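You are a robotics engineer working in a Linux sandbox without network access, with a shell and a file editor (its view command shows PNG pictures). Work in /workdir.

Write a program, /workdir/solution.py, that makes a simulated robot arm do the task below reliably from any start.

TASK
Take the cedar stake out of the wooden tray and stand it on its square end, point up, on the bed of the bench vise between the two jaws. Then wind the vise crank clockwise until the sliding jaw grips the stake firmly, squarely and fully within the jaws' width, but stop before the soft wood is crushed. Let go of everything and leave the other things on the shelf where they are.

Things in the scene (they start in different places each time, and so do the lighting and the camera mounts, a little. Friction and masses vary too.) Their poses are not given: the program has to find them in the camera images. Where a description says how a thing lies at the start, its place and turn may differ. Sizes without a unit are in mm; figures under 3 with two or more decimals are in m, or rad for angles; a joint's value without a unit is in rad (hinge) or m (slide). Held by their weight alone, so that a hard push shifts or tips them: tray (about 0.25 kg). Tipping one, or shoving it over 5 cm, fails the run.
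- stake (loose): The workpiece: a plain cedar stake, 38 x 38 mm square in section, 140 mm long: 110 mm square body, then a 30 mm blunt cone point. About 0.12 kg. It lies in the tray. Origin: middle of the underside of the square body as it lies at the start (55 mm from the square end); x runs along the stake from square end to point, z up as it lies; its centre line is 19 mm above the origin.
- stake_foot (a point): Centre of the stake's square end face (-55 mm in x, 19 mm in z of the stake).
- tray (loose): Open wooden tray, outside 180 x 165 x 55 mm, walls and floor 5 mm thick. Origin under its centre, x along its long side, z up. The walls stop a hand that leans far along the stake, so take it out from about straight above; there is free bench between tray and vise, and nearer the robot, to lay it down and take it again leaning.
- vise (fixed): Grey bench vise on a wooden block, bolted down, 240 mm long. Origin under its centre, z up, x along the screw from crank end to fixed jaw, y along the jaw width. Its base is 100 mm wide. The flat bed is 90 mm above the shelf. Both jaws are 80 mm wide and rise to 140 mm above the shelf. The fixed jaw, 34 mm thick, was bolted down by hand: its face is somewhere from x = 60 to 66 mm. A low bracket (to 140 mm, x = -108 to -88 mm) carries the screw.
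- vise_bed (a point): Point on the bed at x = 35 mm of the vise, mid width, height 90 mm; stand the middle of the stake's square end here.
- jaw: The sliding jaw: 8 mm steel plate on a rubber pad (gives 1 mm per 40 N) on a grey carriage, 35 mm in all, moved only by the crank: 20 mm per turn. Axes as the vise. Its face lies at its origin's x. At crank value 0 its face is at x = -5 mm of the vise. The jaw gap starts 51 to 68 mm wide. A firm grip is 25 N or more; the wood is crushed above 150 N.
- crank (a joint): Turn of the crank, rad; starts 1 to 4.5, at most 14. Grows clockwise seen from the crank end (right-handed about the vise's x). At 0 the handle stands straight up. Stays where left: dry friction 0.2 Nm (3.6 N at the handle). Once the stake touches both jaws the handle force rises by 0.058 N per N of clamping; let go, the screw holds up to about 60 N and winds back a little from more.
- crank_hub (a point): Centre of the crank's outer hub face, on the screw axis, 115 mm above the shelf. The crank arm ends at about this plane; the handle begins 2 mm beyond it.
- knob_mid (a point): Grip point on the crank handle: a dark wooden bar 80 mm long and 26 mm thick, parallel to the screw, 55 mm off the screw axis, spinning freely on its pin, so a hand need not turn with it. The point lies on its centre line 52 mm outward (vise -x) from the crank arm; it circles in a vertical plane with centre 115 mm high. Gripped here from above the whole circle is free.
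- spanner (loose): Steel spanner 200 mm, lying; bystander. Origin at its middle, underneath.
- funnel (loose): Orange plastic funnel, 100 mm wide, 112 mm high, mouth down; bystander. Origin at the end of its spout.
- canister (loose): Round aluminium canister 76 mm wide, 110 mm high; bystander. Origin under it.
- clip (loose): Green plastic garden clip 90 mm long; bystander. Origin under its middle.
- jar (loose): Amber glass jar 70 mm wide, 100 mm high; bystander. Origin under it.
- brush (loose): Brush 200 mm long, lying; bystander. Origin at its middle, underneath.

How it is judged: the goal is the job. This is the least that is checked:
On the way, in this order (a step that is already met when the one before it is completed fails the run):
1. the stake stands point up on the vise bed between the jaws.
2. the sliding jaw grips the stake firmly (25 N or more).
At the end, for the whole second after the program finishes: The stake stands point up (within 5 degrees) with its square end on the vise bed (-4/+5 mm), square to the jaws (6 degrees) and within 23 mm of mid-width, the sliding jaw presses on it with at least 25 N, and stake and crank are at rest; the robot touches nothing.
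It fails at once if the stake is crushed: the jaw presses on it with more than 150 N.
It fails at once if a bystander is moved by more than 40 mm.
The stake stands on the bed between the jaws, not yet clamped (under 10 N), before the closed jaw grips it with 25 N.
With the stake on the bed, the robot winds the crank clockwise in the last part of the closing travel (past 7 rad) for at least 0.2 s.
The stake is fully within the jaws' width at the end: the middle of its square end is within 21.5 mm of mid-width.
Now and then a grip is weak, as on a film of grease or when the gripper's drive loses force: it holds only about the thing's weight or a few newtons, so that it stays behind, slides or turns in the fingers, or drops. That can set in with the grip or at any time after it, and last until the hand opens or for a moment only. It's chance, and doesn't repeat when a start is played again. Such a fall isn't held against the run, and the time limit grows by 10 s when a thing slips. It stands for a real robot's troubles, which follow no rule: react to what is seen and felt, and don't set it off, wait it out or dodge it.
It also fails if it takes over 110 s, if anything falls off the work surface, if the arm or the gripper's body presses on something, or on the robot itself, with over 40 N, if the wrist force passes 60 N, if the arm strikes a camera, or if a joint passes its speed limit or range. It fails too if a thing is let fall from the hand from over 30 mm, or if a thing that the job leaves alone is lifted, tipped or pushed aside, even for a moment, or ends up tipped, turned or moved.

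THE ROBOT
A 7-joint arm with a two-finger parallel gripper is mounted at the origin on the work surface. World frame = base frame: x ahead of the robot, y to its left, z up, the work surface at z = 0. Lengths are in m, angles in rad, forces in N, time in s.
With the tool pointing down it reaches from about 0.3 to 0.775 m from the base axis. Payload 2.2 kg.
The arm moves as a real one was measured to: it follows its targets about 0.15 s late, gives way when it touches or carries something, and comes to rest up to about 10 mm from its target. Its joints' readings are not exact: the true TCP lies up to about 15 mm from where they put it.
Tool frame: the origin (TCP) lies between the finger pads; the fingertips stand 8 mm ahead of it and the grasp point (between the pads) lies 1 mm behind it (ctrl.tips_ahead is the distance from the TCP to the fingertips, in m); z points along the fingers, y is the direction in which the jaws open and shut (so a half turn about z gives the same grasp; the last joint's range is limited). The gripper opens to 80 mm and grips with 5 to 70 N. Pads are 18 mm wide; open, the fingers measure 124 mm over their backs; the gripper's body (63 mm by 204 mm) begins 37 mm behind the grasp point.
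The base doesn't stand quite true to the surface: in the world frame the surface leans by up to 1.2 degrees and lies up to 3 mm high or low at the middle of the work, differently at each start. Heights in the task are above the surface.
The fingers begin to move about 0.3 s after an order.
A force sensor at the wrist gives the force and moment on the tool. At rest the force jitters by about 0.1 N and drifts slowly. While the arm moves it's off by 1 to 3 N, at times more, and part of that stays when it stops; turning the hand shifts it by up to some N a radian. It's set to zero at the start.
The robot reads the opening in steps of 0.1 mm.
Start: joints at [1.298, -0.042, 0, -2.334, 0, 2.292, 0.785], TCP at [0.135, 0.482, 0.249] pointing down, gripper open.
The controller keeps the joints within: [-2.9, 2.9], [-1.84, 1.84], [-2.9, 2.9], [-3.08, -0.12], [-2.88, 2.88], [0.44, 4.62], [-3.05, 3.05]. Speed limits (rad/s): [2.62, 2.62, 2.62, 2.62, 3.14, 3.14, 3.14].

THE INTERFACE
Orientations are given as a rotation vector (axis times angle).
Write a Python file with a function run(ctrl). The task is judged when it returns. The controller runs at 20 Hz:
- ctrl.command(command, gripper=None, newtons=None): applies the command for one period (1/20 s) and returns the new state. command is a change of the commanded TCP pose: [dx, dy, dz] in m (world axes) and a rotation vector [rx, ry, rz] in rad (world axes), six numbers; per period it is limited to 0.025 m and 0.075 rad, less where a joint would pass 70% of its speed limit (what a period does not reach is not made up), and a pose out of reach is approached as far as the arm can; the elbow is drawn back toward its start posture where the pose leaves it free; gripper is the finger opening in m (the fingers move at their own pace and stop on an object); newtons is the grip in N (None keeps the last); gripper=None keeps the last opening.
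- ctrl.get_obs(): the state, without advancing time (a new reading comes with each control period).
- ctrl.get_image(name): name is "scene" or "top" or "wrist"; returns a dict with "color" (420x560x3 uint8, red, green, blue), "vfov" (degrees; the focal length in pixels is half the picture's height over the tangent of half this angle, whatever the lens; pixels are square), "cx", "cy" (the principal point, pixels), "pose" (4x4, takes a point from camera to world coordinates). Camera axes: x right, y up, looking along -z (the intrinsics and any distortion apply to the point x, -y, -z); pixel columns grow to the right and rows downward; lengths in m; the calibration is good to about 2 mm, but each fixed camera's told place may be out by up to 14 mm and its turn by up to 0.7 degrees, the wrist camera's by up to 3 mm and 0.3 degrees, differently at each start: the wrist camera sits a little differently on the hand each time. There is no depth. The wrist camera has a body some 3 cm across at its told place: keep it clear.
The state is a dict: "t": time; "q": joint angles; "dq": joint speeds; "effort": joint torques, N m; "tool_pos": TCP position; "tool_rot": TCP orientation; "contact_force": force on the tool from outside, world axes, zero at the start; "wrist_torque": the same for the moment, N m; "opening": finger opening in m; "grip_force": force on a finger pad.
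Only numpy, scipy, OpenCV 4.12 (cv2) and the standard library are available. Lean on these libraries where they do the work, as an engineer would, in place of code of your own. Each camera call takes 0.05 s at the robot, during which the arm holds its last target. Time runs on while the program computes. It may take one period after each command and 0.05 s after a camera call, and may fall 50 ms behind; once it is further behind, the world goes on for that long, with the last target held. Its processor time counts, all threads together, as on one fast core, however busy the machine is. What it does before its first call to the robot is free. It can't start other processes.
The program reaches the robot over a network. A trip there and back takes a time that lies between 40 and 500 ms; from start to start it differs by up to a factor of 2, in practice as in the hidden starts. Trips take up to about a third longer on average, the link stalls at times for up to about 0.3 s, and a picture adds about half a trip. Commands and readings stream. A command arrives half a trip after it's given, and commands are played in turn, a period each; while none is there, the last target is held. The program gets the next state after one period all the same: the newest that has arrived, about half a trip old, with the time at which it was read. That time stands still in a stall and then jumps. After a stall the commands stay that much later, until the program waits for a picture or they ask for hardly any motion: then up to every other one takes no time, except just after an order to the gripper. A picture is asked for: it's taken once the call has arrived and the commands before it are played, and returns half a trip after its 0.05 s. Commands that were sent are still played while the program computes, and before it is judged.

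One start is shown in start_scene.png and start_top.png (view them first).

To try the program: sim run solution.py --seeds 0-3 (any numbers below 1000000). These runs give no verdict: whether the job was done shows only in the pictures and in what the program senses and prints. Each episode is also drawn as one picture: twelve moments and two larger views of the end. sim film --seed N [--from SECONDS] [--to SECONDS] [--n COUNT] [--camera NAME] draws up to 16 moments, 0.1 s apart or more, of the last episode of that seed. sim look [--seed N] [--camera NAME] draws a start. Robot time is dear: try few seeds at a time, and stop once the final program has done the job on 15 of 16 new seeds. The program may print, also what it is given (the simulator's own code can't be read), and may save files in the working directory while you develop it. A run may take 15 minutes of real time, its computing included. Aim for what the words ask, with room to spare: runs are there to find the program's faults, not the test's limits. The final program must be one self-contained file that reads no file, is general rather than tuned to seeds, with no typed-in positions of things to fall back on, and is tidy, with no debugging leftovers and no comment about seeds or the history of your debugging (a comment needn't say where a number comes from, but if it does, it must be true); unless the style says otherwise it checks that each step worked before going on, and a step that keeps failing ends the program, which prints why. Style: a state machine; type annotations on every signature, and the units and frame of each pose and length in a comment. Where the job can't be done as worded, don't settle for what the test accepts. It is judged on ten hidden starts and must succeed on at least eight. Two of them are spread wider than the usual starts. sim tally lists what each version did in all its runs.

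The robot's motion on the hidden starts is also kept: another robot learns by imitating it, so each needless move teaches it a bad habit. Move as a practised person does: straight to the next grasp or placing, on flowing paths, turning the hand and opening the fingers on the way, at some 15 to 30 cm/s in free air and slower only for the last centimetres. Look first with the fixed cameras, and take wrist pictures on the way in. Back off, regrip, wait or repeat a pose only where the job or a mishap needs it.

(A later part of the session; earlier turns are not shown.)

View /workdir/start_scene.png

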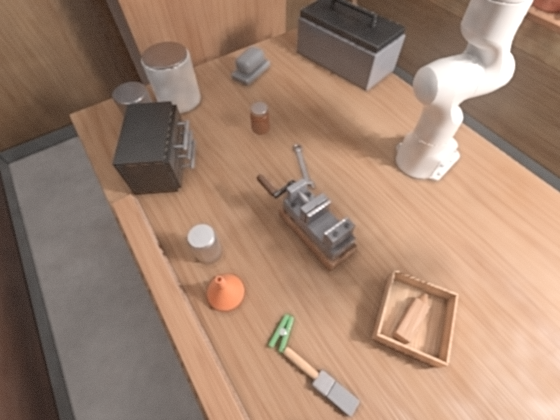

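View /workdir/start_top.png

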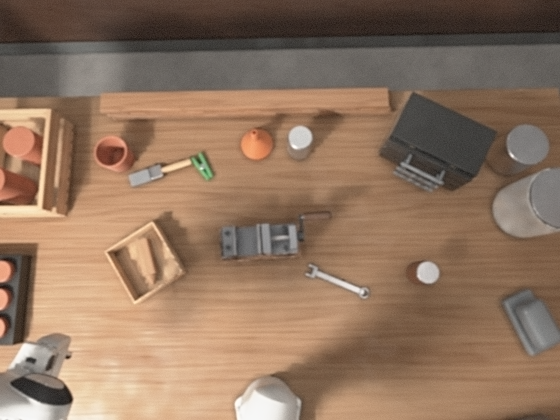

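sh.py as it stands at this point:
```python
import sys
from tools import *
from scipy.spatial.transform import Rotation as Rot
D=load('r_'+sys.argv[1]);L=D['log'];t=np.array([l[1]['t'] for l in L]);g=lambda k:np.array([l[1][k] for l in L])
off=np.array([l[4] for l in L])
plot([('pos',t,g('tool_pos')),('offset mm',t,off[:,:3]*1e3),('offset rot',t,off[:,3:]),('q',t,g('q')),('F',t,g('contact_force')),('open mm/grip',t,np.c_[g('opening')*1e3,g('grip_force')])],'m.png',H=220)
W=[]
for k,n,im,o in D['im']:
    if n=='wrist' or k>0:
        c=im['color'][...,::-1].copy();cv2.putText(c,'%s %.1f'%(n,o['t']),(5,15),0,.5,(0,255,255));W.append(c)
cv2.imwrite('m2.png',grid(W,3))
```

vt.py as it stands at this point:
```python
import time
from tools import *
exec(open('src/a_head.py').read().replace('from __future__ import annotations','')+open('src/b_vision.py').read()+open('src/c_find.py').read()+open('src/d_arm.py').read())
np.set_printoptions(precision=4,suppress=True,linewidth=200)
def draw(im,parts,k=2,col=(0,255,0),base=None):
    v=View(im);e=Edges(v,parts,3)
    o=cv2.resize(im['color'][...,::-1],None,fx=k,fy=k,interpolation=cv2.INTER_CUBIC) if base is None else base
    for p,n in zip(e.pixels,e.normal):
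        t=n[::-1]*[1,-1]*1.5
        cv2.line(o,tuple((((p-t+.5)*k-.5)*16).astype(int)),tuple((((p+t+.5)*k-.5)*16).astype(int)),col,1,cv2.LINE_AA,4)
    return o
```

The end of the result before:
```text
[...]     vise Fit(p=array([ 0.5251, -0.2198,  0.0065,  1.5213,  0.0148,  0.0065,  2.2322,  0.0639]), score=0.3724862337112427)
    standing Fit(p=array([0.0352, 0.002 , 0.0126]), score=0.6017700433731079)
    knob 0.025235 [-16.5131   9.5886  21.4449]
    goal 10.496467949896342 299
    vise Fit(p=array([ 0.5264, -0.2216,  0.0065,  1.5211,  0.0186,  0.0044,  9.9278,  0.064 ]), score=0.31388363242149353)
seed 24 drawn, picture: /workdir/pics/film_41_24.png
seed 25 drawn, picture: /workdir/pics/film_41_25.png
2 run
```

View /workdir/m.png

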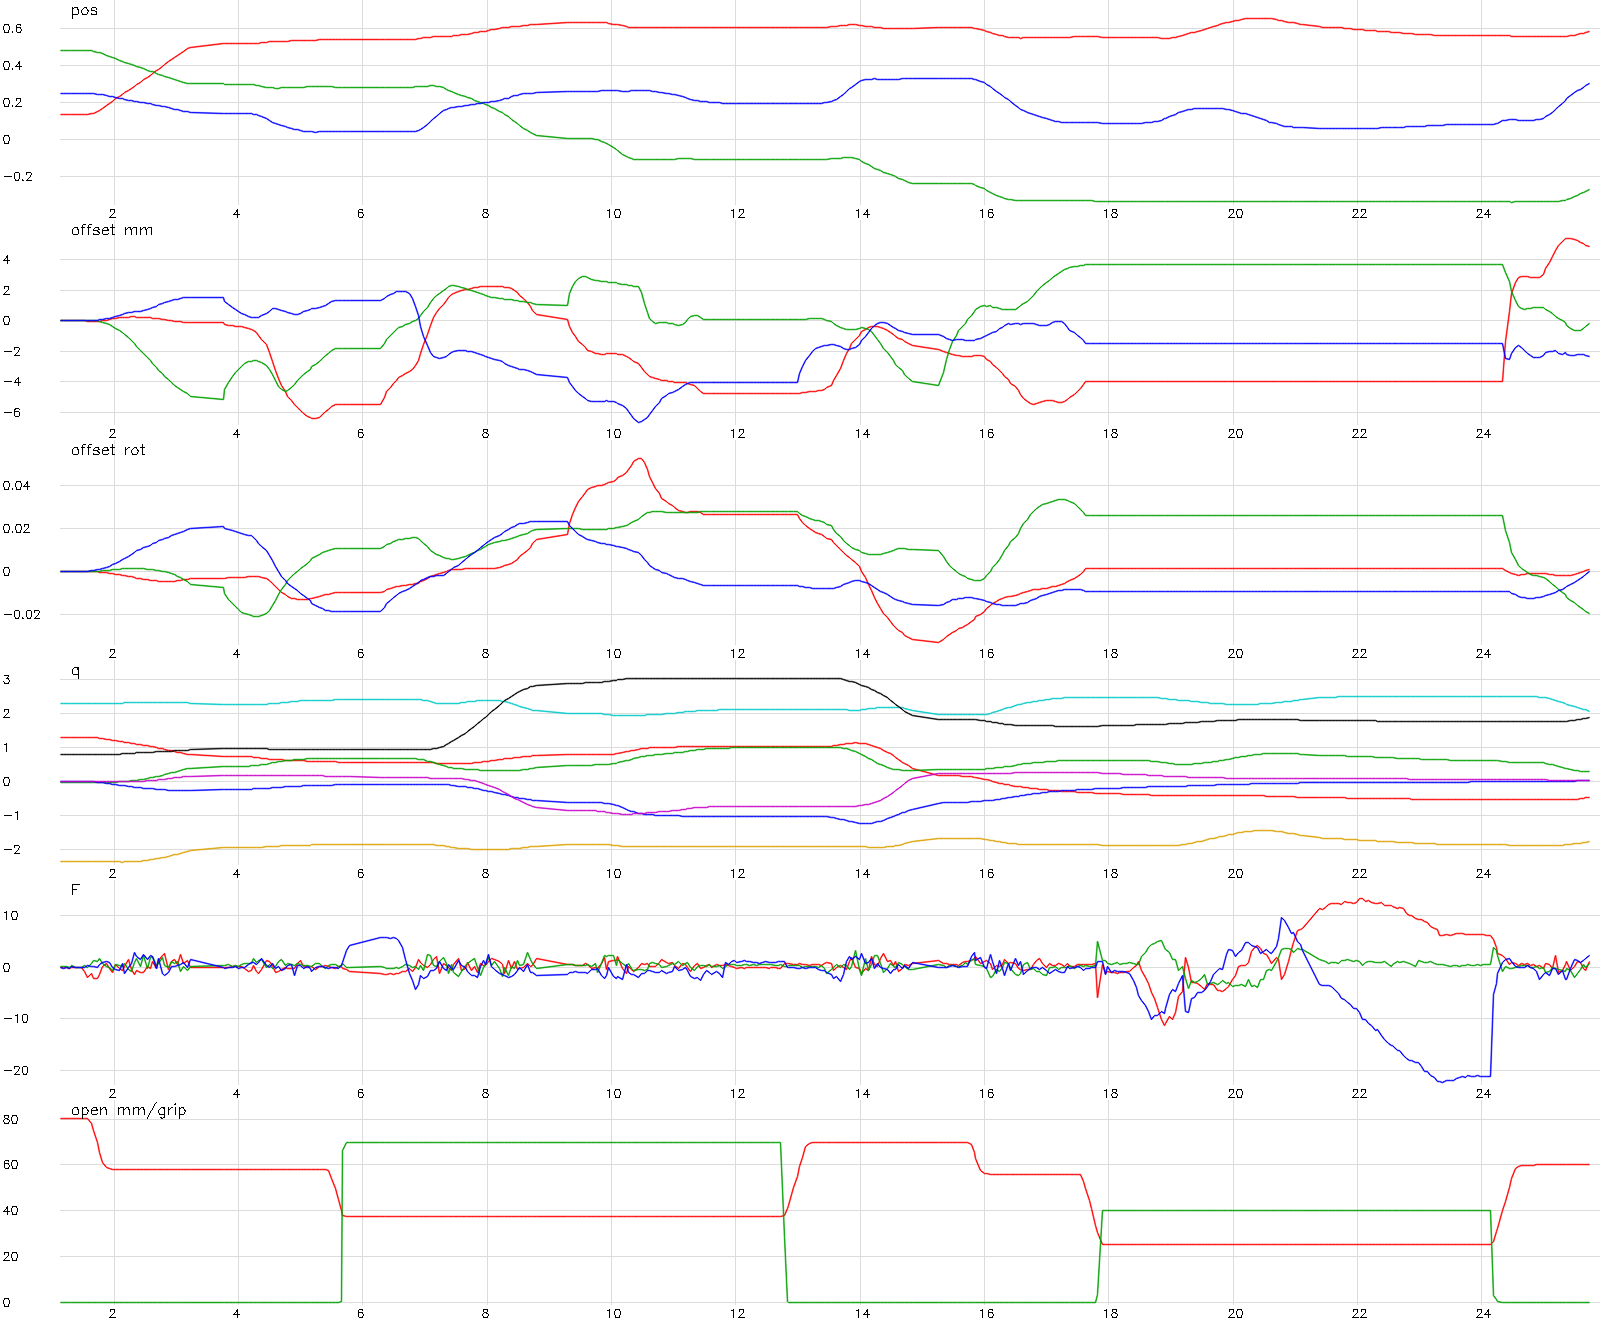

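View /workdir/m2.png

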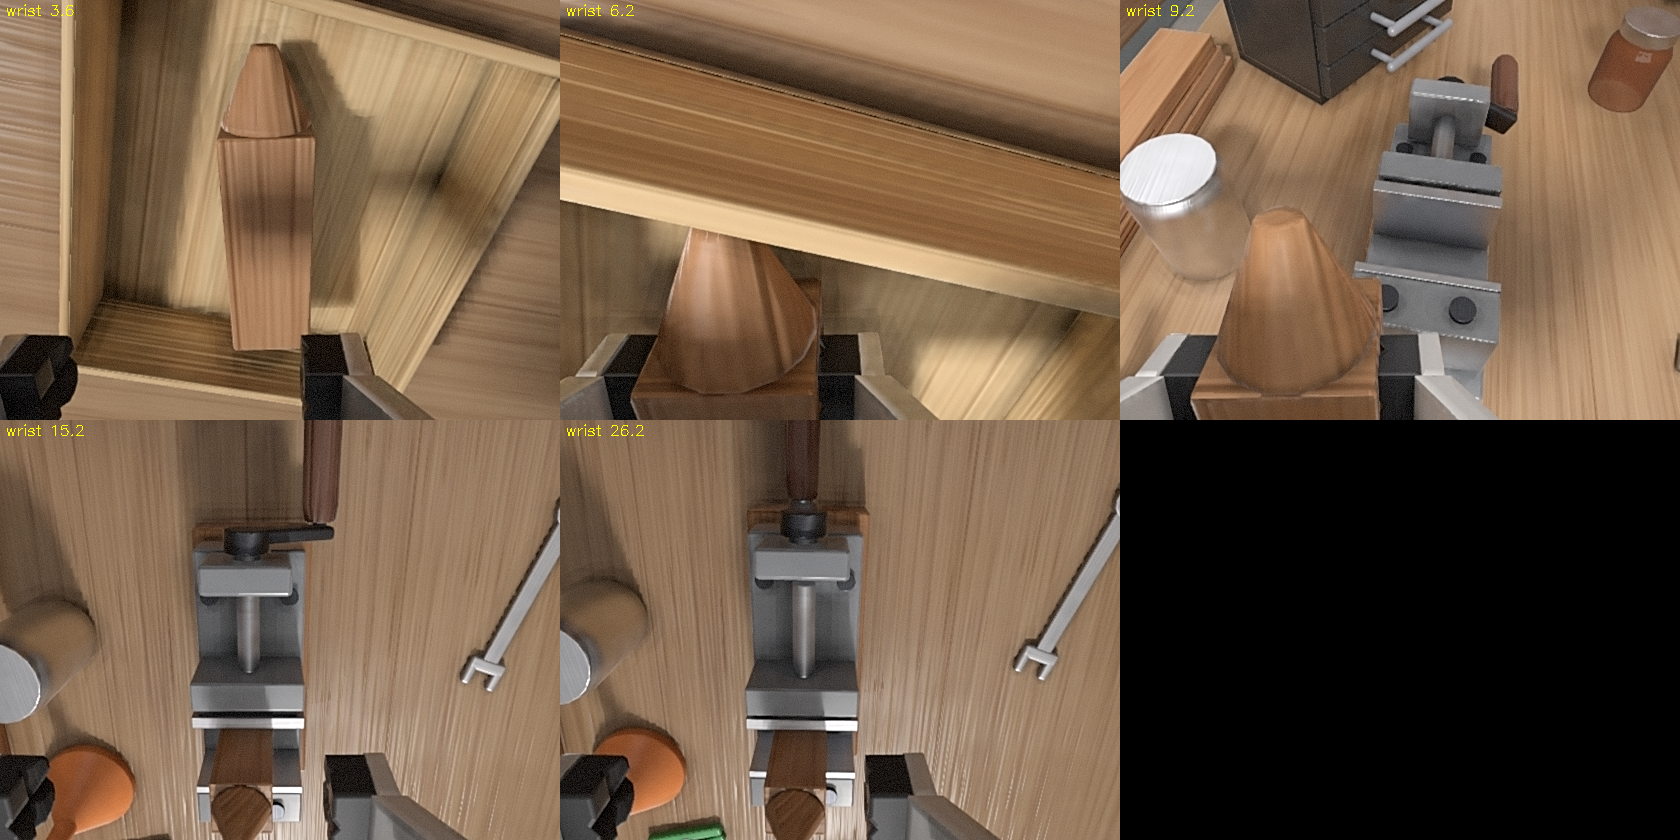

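```bash
cd /workdir; python3 sh.py 25; cp m.png m3.png; sim film --seed 25 --from 15 --to 21 --n 8 --camera scene; cat > wf.py <<'E'
import sys
from vt import *
from scipy.optimize import least_squares
S=[]
for s in sys.argv[1:]:
    D=load('r_'+s);L=D['log'][D['w0']:D['w1']];V=D['V']
    P=np.array([(l[1]['tool_pos']-V[:3,3])@V[:3,:3] for l in L]);F=np.array([l[1]['contact_force']@V[:3,:3] for l in L]);t=np.array([l[1]['t'] for l in L])
    c=least_squares(lambda c:np.hypot(P[:,1]-c[0],P[:,2]-c[1])-.055,[0,.115]).x;r=np.hypot(P[:,1]-c[0],P[:,2]-c[1]);print(c)
    a=np.unwrap(np.arctan2(-(P[:,1]-c[0]),P[:,2]-c[1]));a+=2*np.pi*(a[0]<0)
    ft=F[:,1]*np.cos(a)+F[:,2]*np.sin(a);fr=-F[:,1]*np.sin(a)+F[:,2]*np.cos(a)
    S+=[('ft fr fx vs angle',a,np.c_[ft,fr,F[:,0]]),('r-55, speed vs t',t,np.c_[r*1e3-55,np.gradient(a)*20])]
plot(S,'m.png',H=330)
E
python3 wf.py 24 25
```

View /workdir/m.png

View /workdir/m3.png

View /workdir/pics/film_41_25.png

```text
picture: /workdir/pics/part_0_25.png
[0.0006 0.1113]
[-0.0001  0.1215]
```

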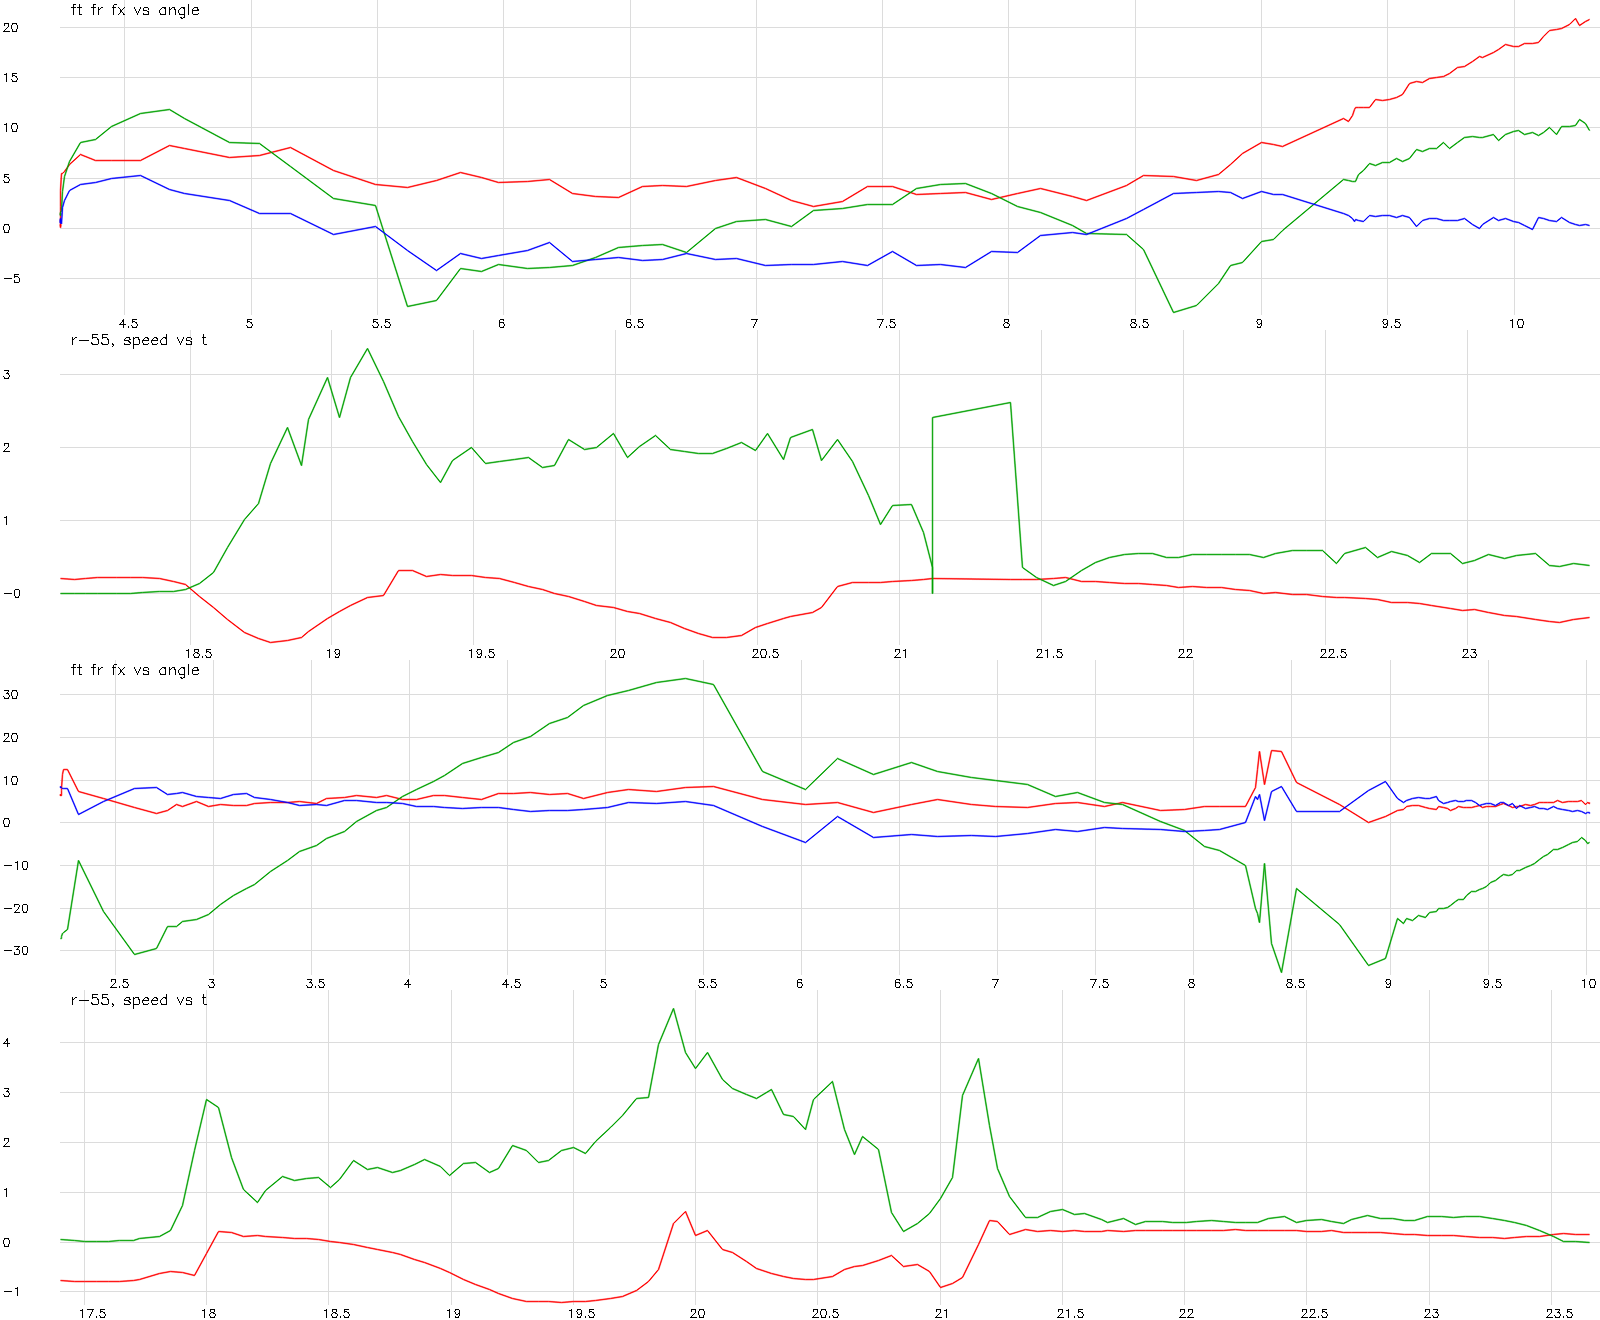

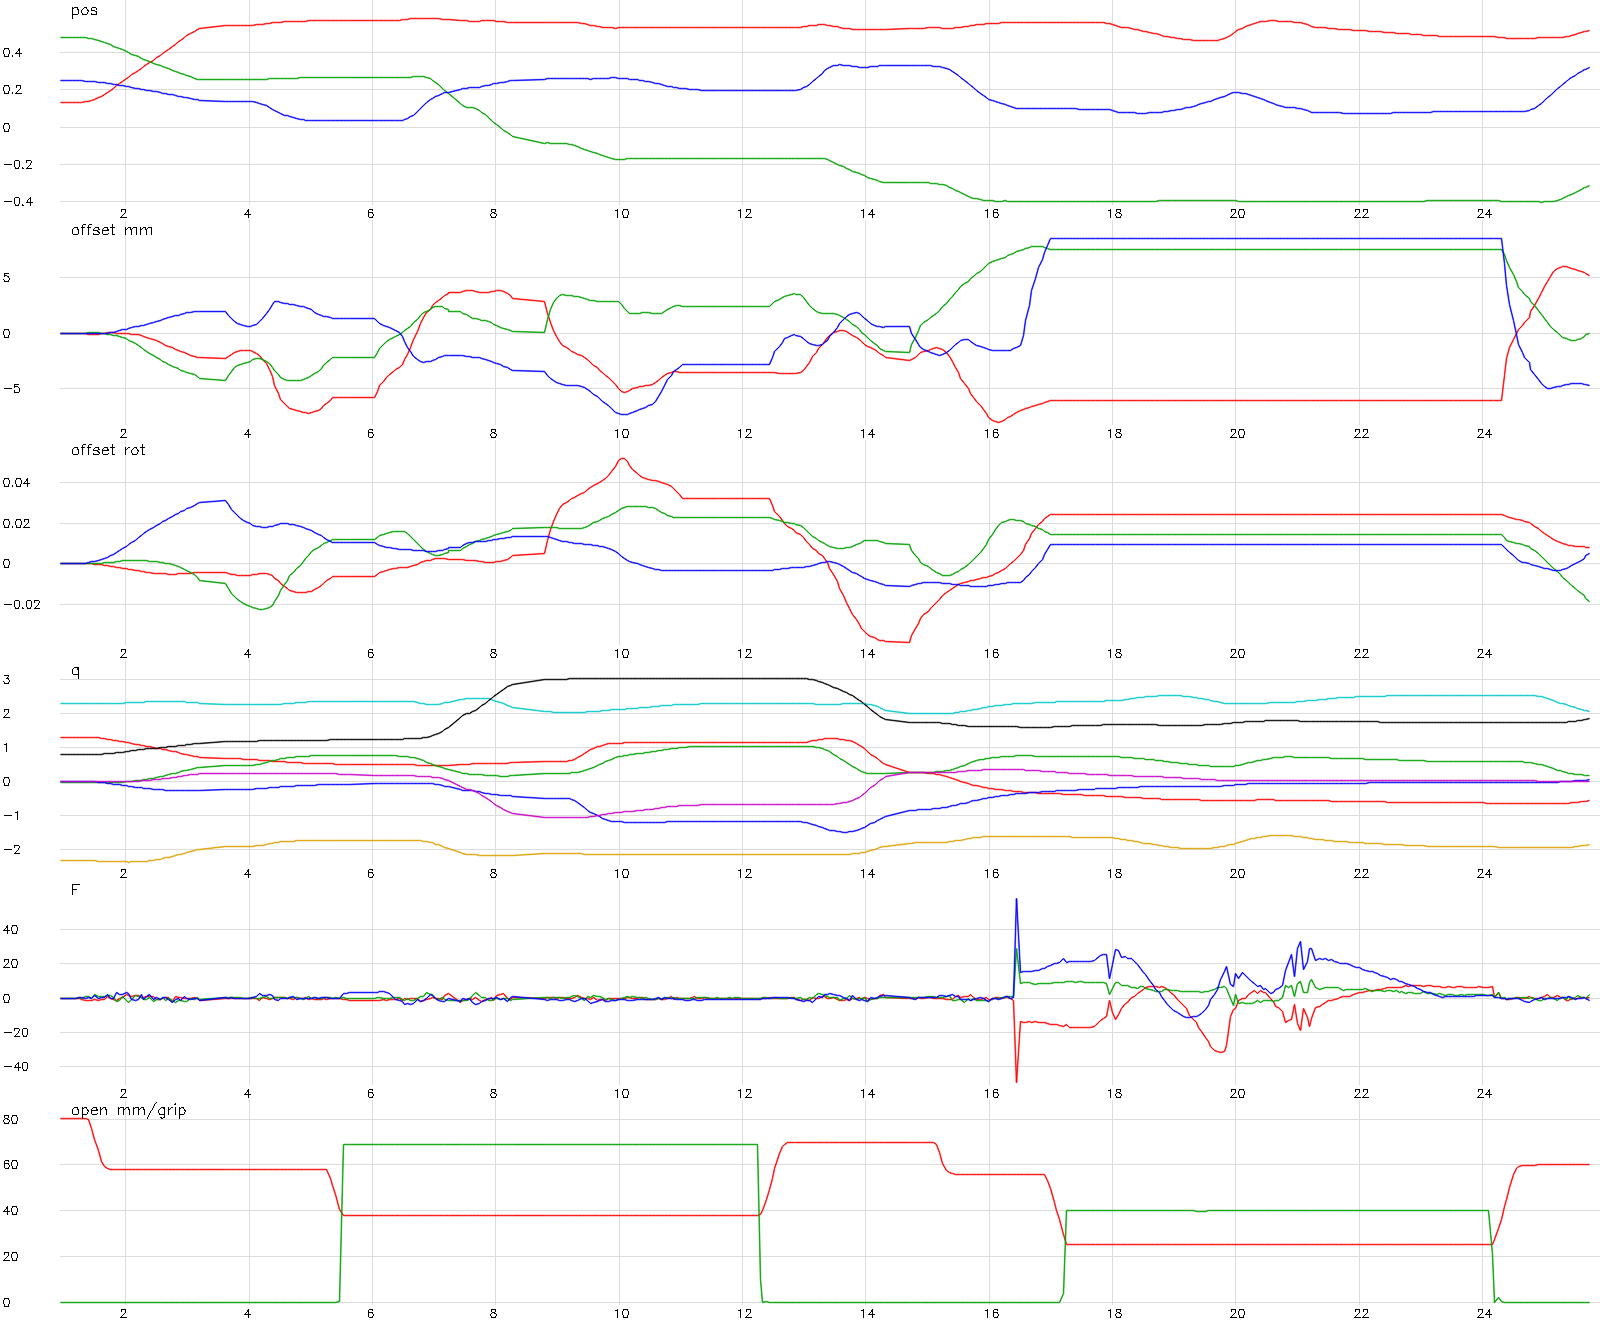

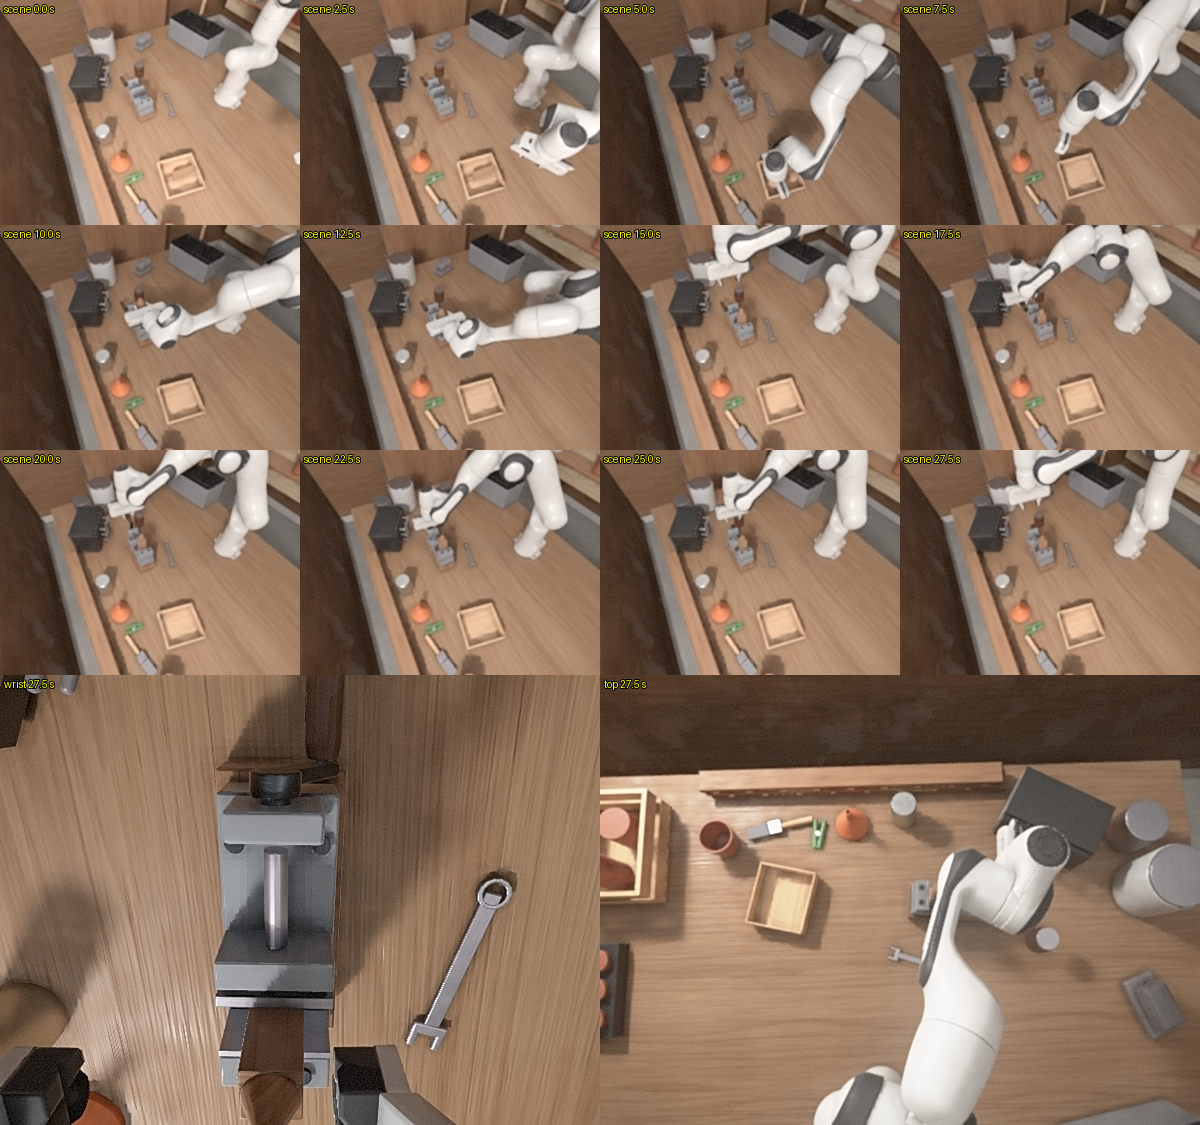

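```bash
cd /workdir; cat > t12.py <<'E'
from vt import *
O=[]
for s in (25,900,22,27):
    D=load(f'p_{s}');row=[]
    for n in ('top','scene'):
        im=D[n];v=View(im);c=v.project(np.array([.62,-.43,.08])).astype(int);k=5;o=cv2.resize(im['color'][...,::-1],None,fx=k,fy=k,interpolation=cv2.INTER_CUBIC)
        o=(255*(o/255)**.6).astype('u1')
        row.append(o[(c[1]-70)*k:(c[1]+70)*k,(c[0]-90)*k:(c[0]+90)*k]);print(s,n,c-[90,70])
    O.append(np.hstack(row))
cv2.imwrite('m.png',np.vstack(O[:2]))
cv2.imwrite('m2.png',grid([rect(load(f'p_{s}')['top'],.12,.3,.85,-.7,-.1,.002) for s in list(range(900,908))+list(range(20,32))],5))
E
python3 t12.py
```

View /workdir/m.png

View /workdir/m2.png

```text
25 top [314 101]
25 scene [111  77]
900 top [316 114]
900 scene [106  76]
22 top [318 104]
22 scene [111  67]
27 top [318 113]
27 scene [112  75]
```

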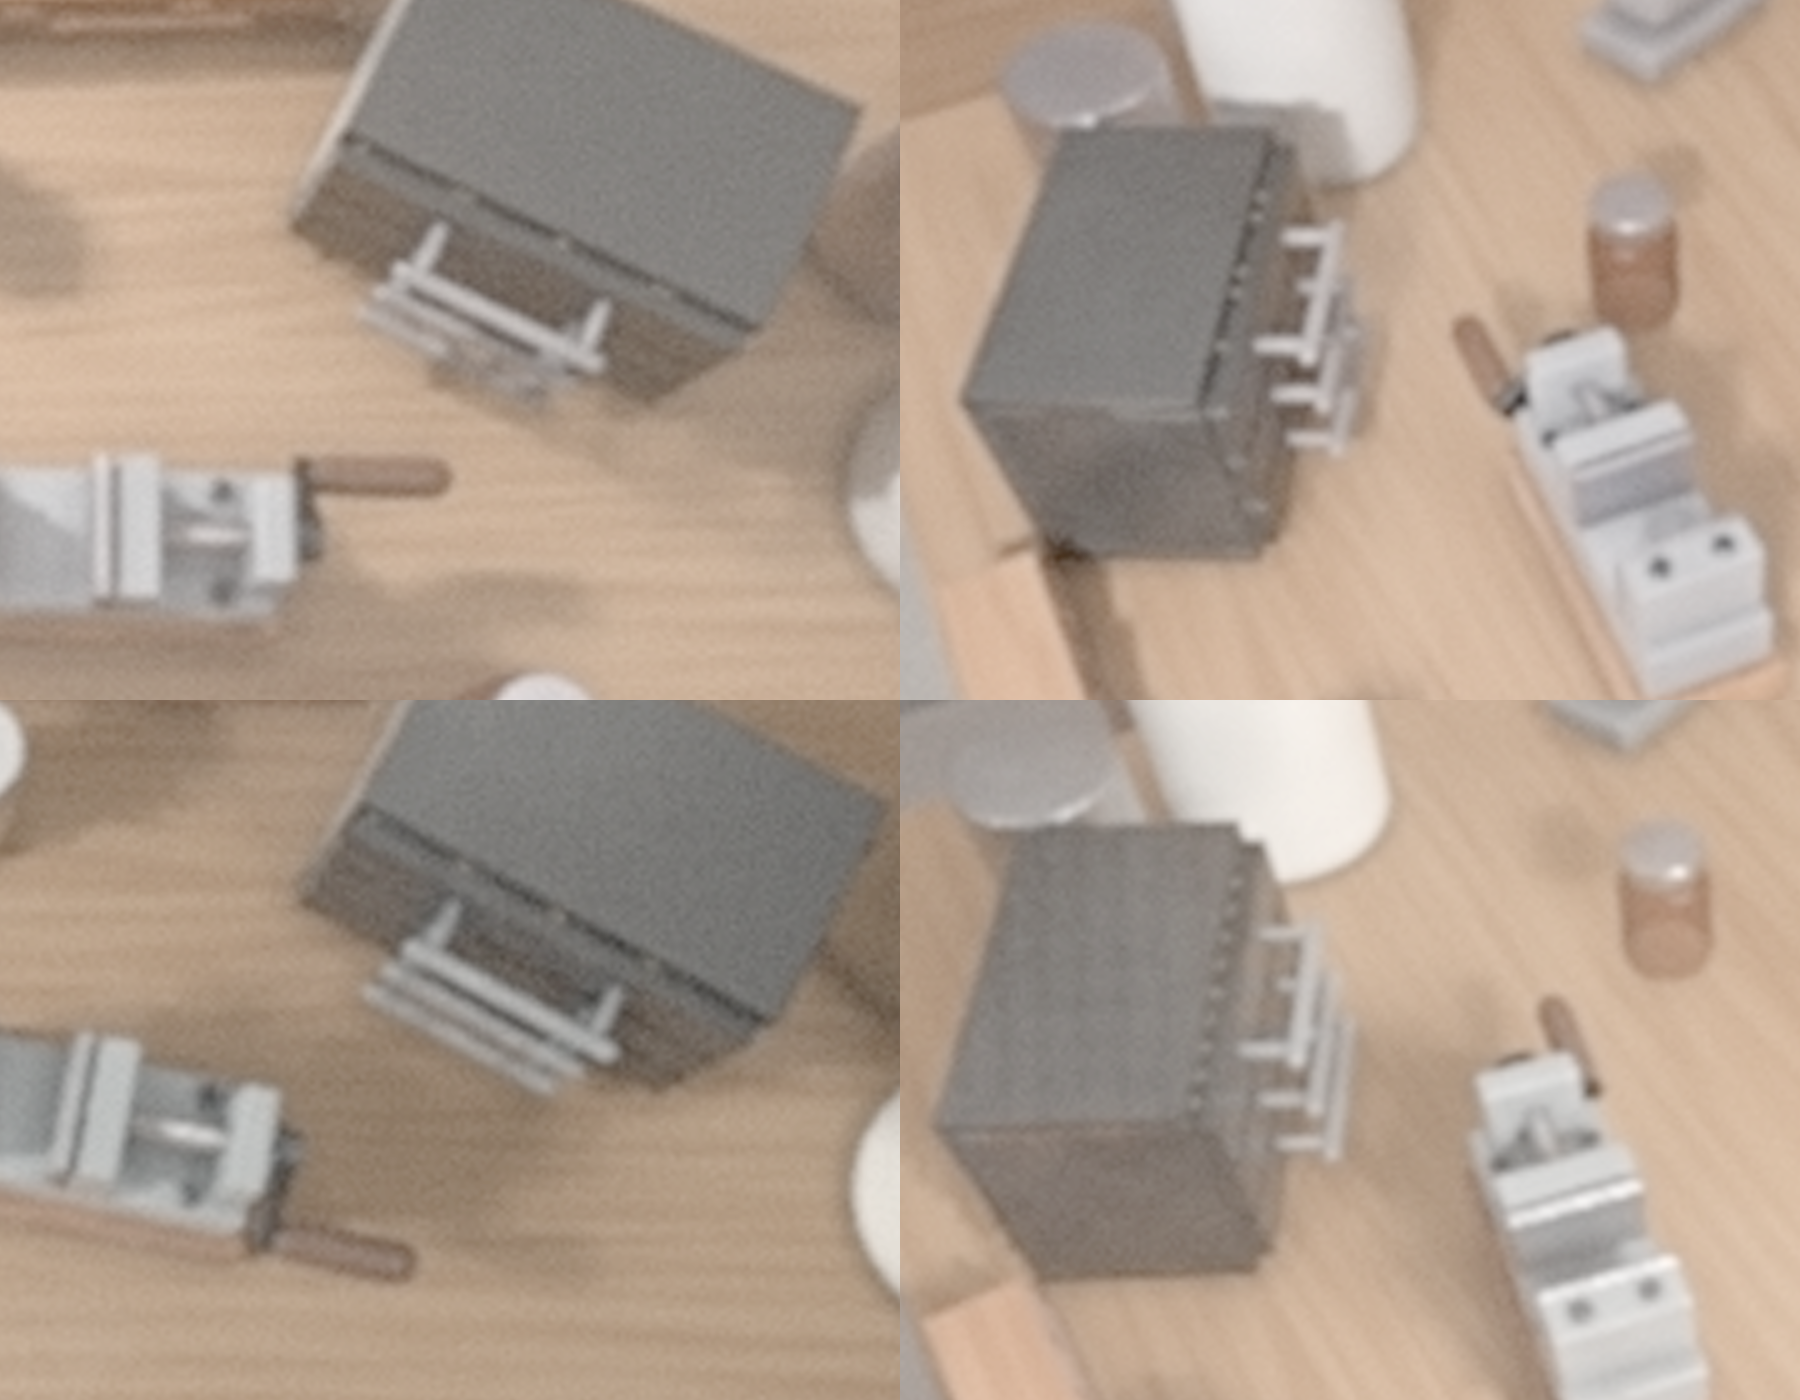

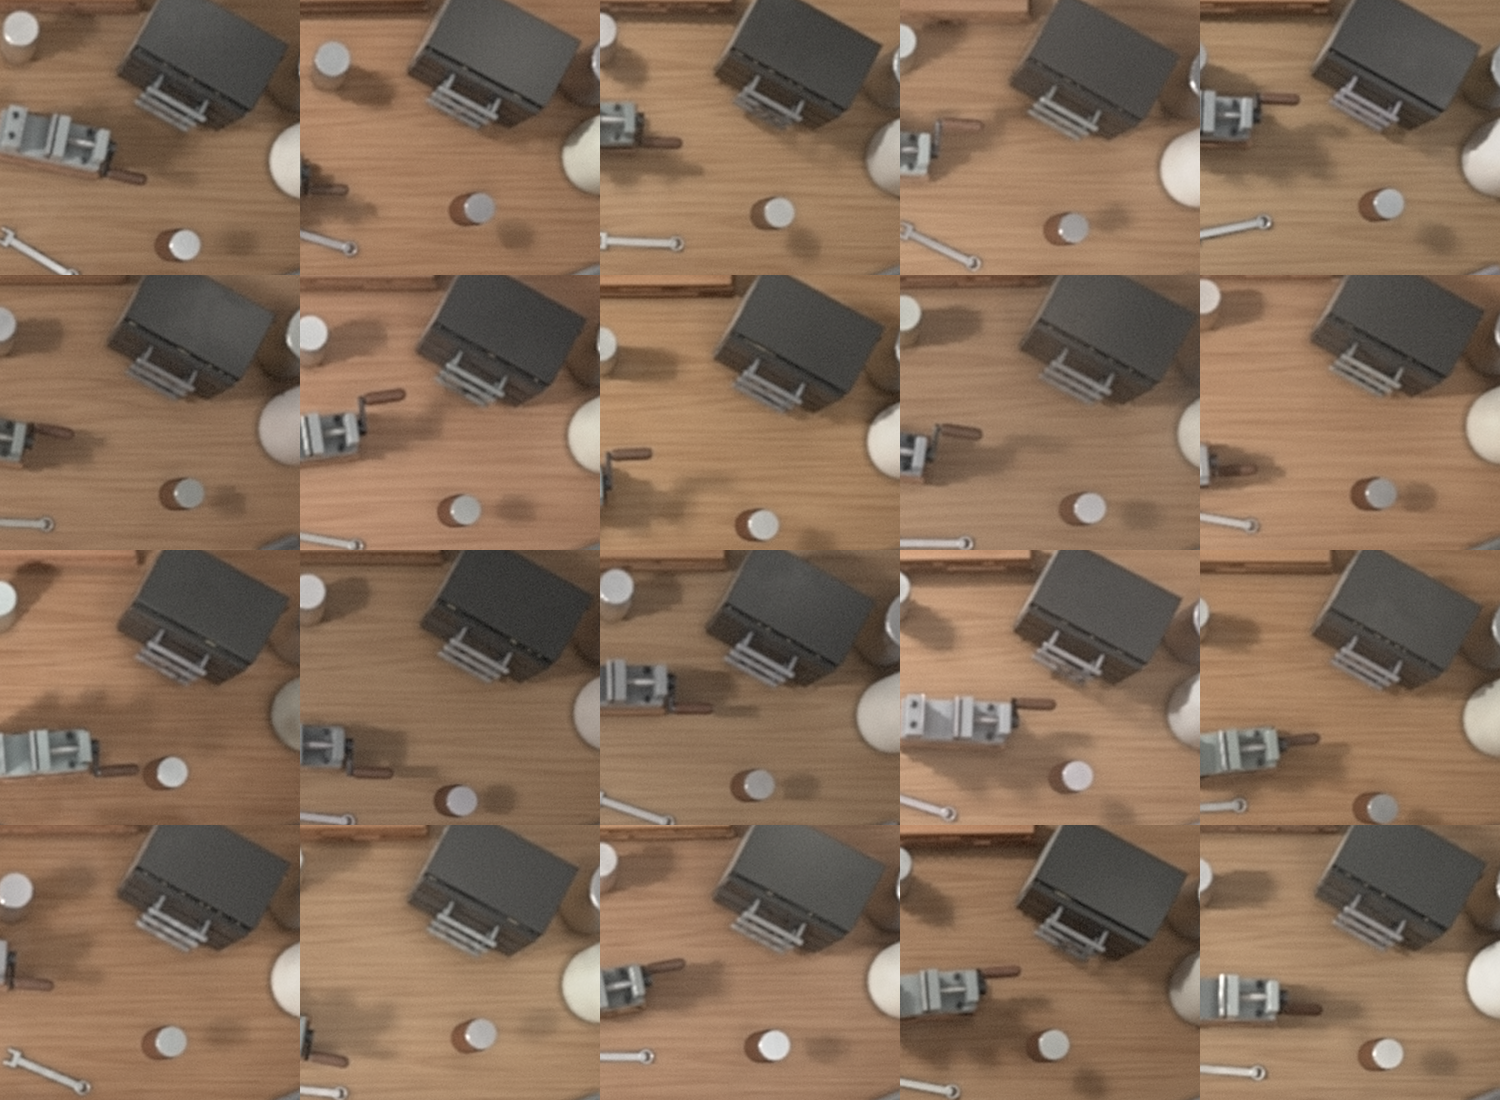

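```bash
cd /workdir; cat > t13.py <<'E'
from vt import *
def ray(v,uv):
    d=v.pose[:3,:3]@np.r_[(np.array(uv)-v.centre)*[1,-1]/v.focal,-1];return v.eye,d/np.linalg.norm(d)
def tri(rs):
    A=sum(np.eye(3)-np.outer(d,d) for o,d in rs);return np.linalg.solve(A,sum((np.eye(3)-np.outer(d,d))@o for o,d in rs))
for s,ot,os_,dy,pts in ((25,(314,101),(111,77),0,[((395,268),(1308,362)),((602,362),(1335,222)),((345,145),(1220,415)),((762,325),(1288,140))]),(900,(316,114),(106,76),700,[((405,945),(1295,1065)),((618,1052),(1315,925)),((355,820),(1205,1120)),((772,1020),(1262,845))])):
    D=load(f'p_{s}');a,b=View(D['top']),View(D['scene'])
    for u,w in pts: print(s,tri([ray(a,(np.array(u)-[0,dy])/5+ot-.4),ray(b,(np.array(w)-[900,dy])/5+os_-.4)]))
D=load('r_25')
for l in D['log']:
    o=l[1]
    if 16.35<o['t']<16.8 or 20.8<o['t']<21.2:
        print(o['t'],o['tool_pos'],o['contact_force'],o['wrist_torque'])
E
python3 t13.py
```

```text
25 [ 0.6601 -0.3827  0.1315]
25 [ 0.6009 -0.4936  0.1374]
25 [ 0.7263 -0.3533  0.1447]
25 [ 0.6094 -0.5719  0.1563]
900 [ 0.6675 -0.3873  0.1379]
900 [ 0.607  -0.5063  0.1269]
900 [ 0.7328 -0.3561  0.1585]
900 [ 0.6155 -0.5812  0.1449]
16.4 [ 0.5622 -0.3968  0.107 ] [-1.2682  0.794   0.5024] [-0.0485 -0.0631 -0.003 ]
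16.4417 [ 0.5625 -0.3969  0.1025] [-48.896   28.9541  58.4929] [3.7625 1.7636 1.7264]
16.5 [ 0.562  -0.3971  0.1015] [-13.4676   8.8079  14.774 ] [1.2221 0.8918 0.6343]
16.5583 [ 0.5618 -0.3971  0.101 ] [-14.3773   9.4062  15.3328] [1.2825 0.9205 0.6571]
16.5917 [ 0.5617 -0.3972  0.1008] [-14.0363   9.1587  15.6777] [1.2811 0.8991 0.6638]
16.65 [ 0.5616 -0.3974  0.1005] [-13.8051   8.9629  15.5129] [1.1918 0.8735 0.608 ]
16.6917 [ 0.5616 -0.3976  0.1003] [-13.9112   8.8079  15.8616] [1.1702 0.8442 0.6187]
16.7583 [ 0.5616 -0.398   0.1001] [-13.8084   8.2341  16.0842] [1.1221 0.8223 0.5915]
20.85 [ 0.5656 -0.4002  0.1056] [-12.8583   6.445   20.8705] [1.1437 1.4444 0.6839]
20.9083 [ 0.5653 -0.4002  0.1051] [-12.4372   7.5309  25.5707] [1.4121 1.1851 0.6362]
20.9583 [ 0.5646 -0.4     0.104 ] [-3.8813  0.8501 12.5358] [0.2216 0.6719 0.6749]
21.0 [ 0.5634 -0.4     0.1026] [-14.8793   8.4192  29.0642] [1.0394 0.3949 0.4939]
21.05 [ 0.5619 -0.3999  0.1001] [-18.9937   9.9064  33.356 ] [1.1225 0.6908 0.5379]
21.0917 [ 0.5595 -0.3999  0.0967] [-5.9098  3.1264 17.0032] [0.6561 0.5687 0.4179]
21.1583 [ 0.5516 -0.3994  0.0878] [-11.3337   3.557   21.2259] [1.0522 2.4798 0.7263]
```

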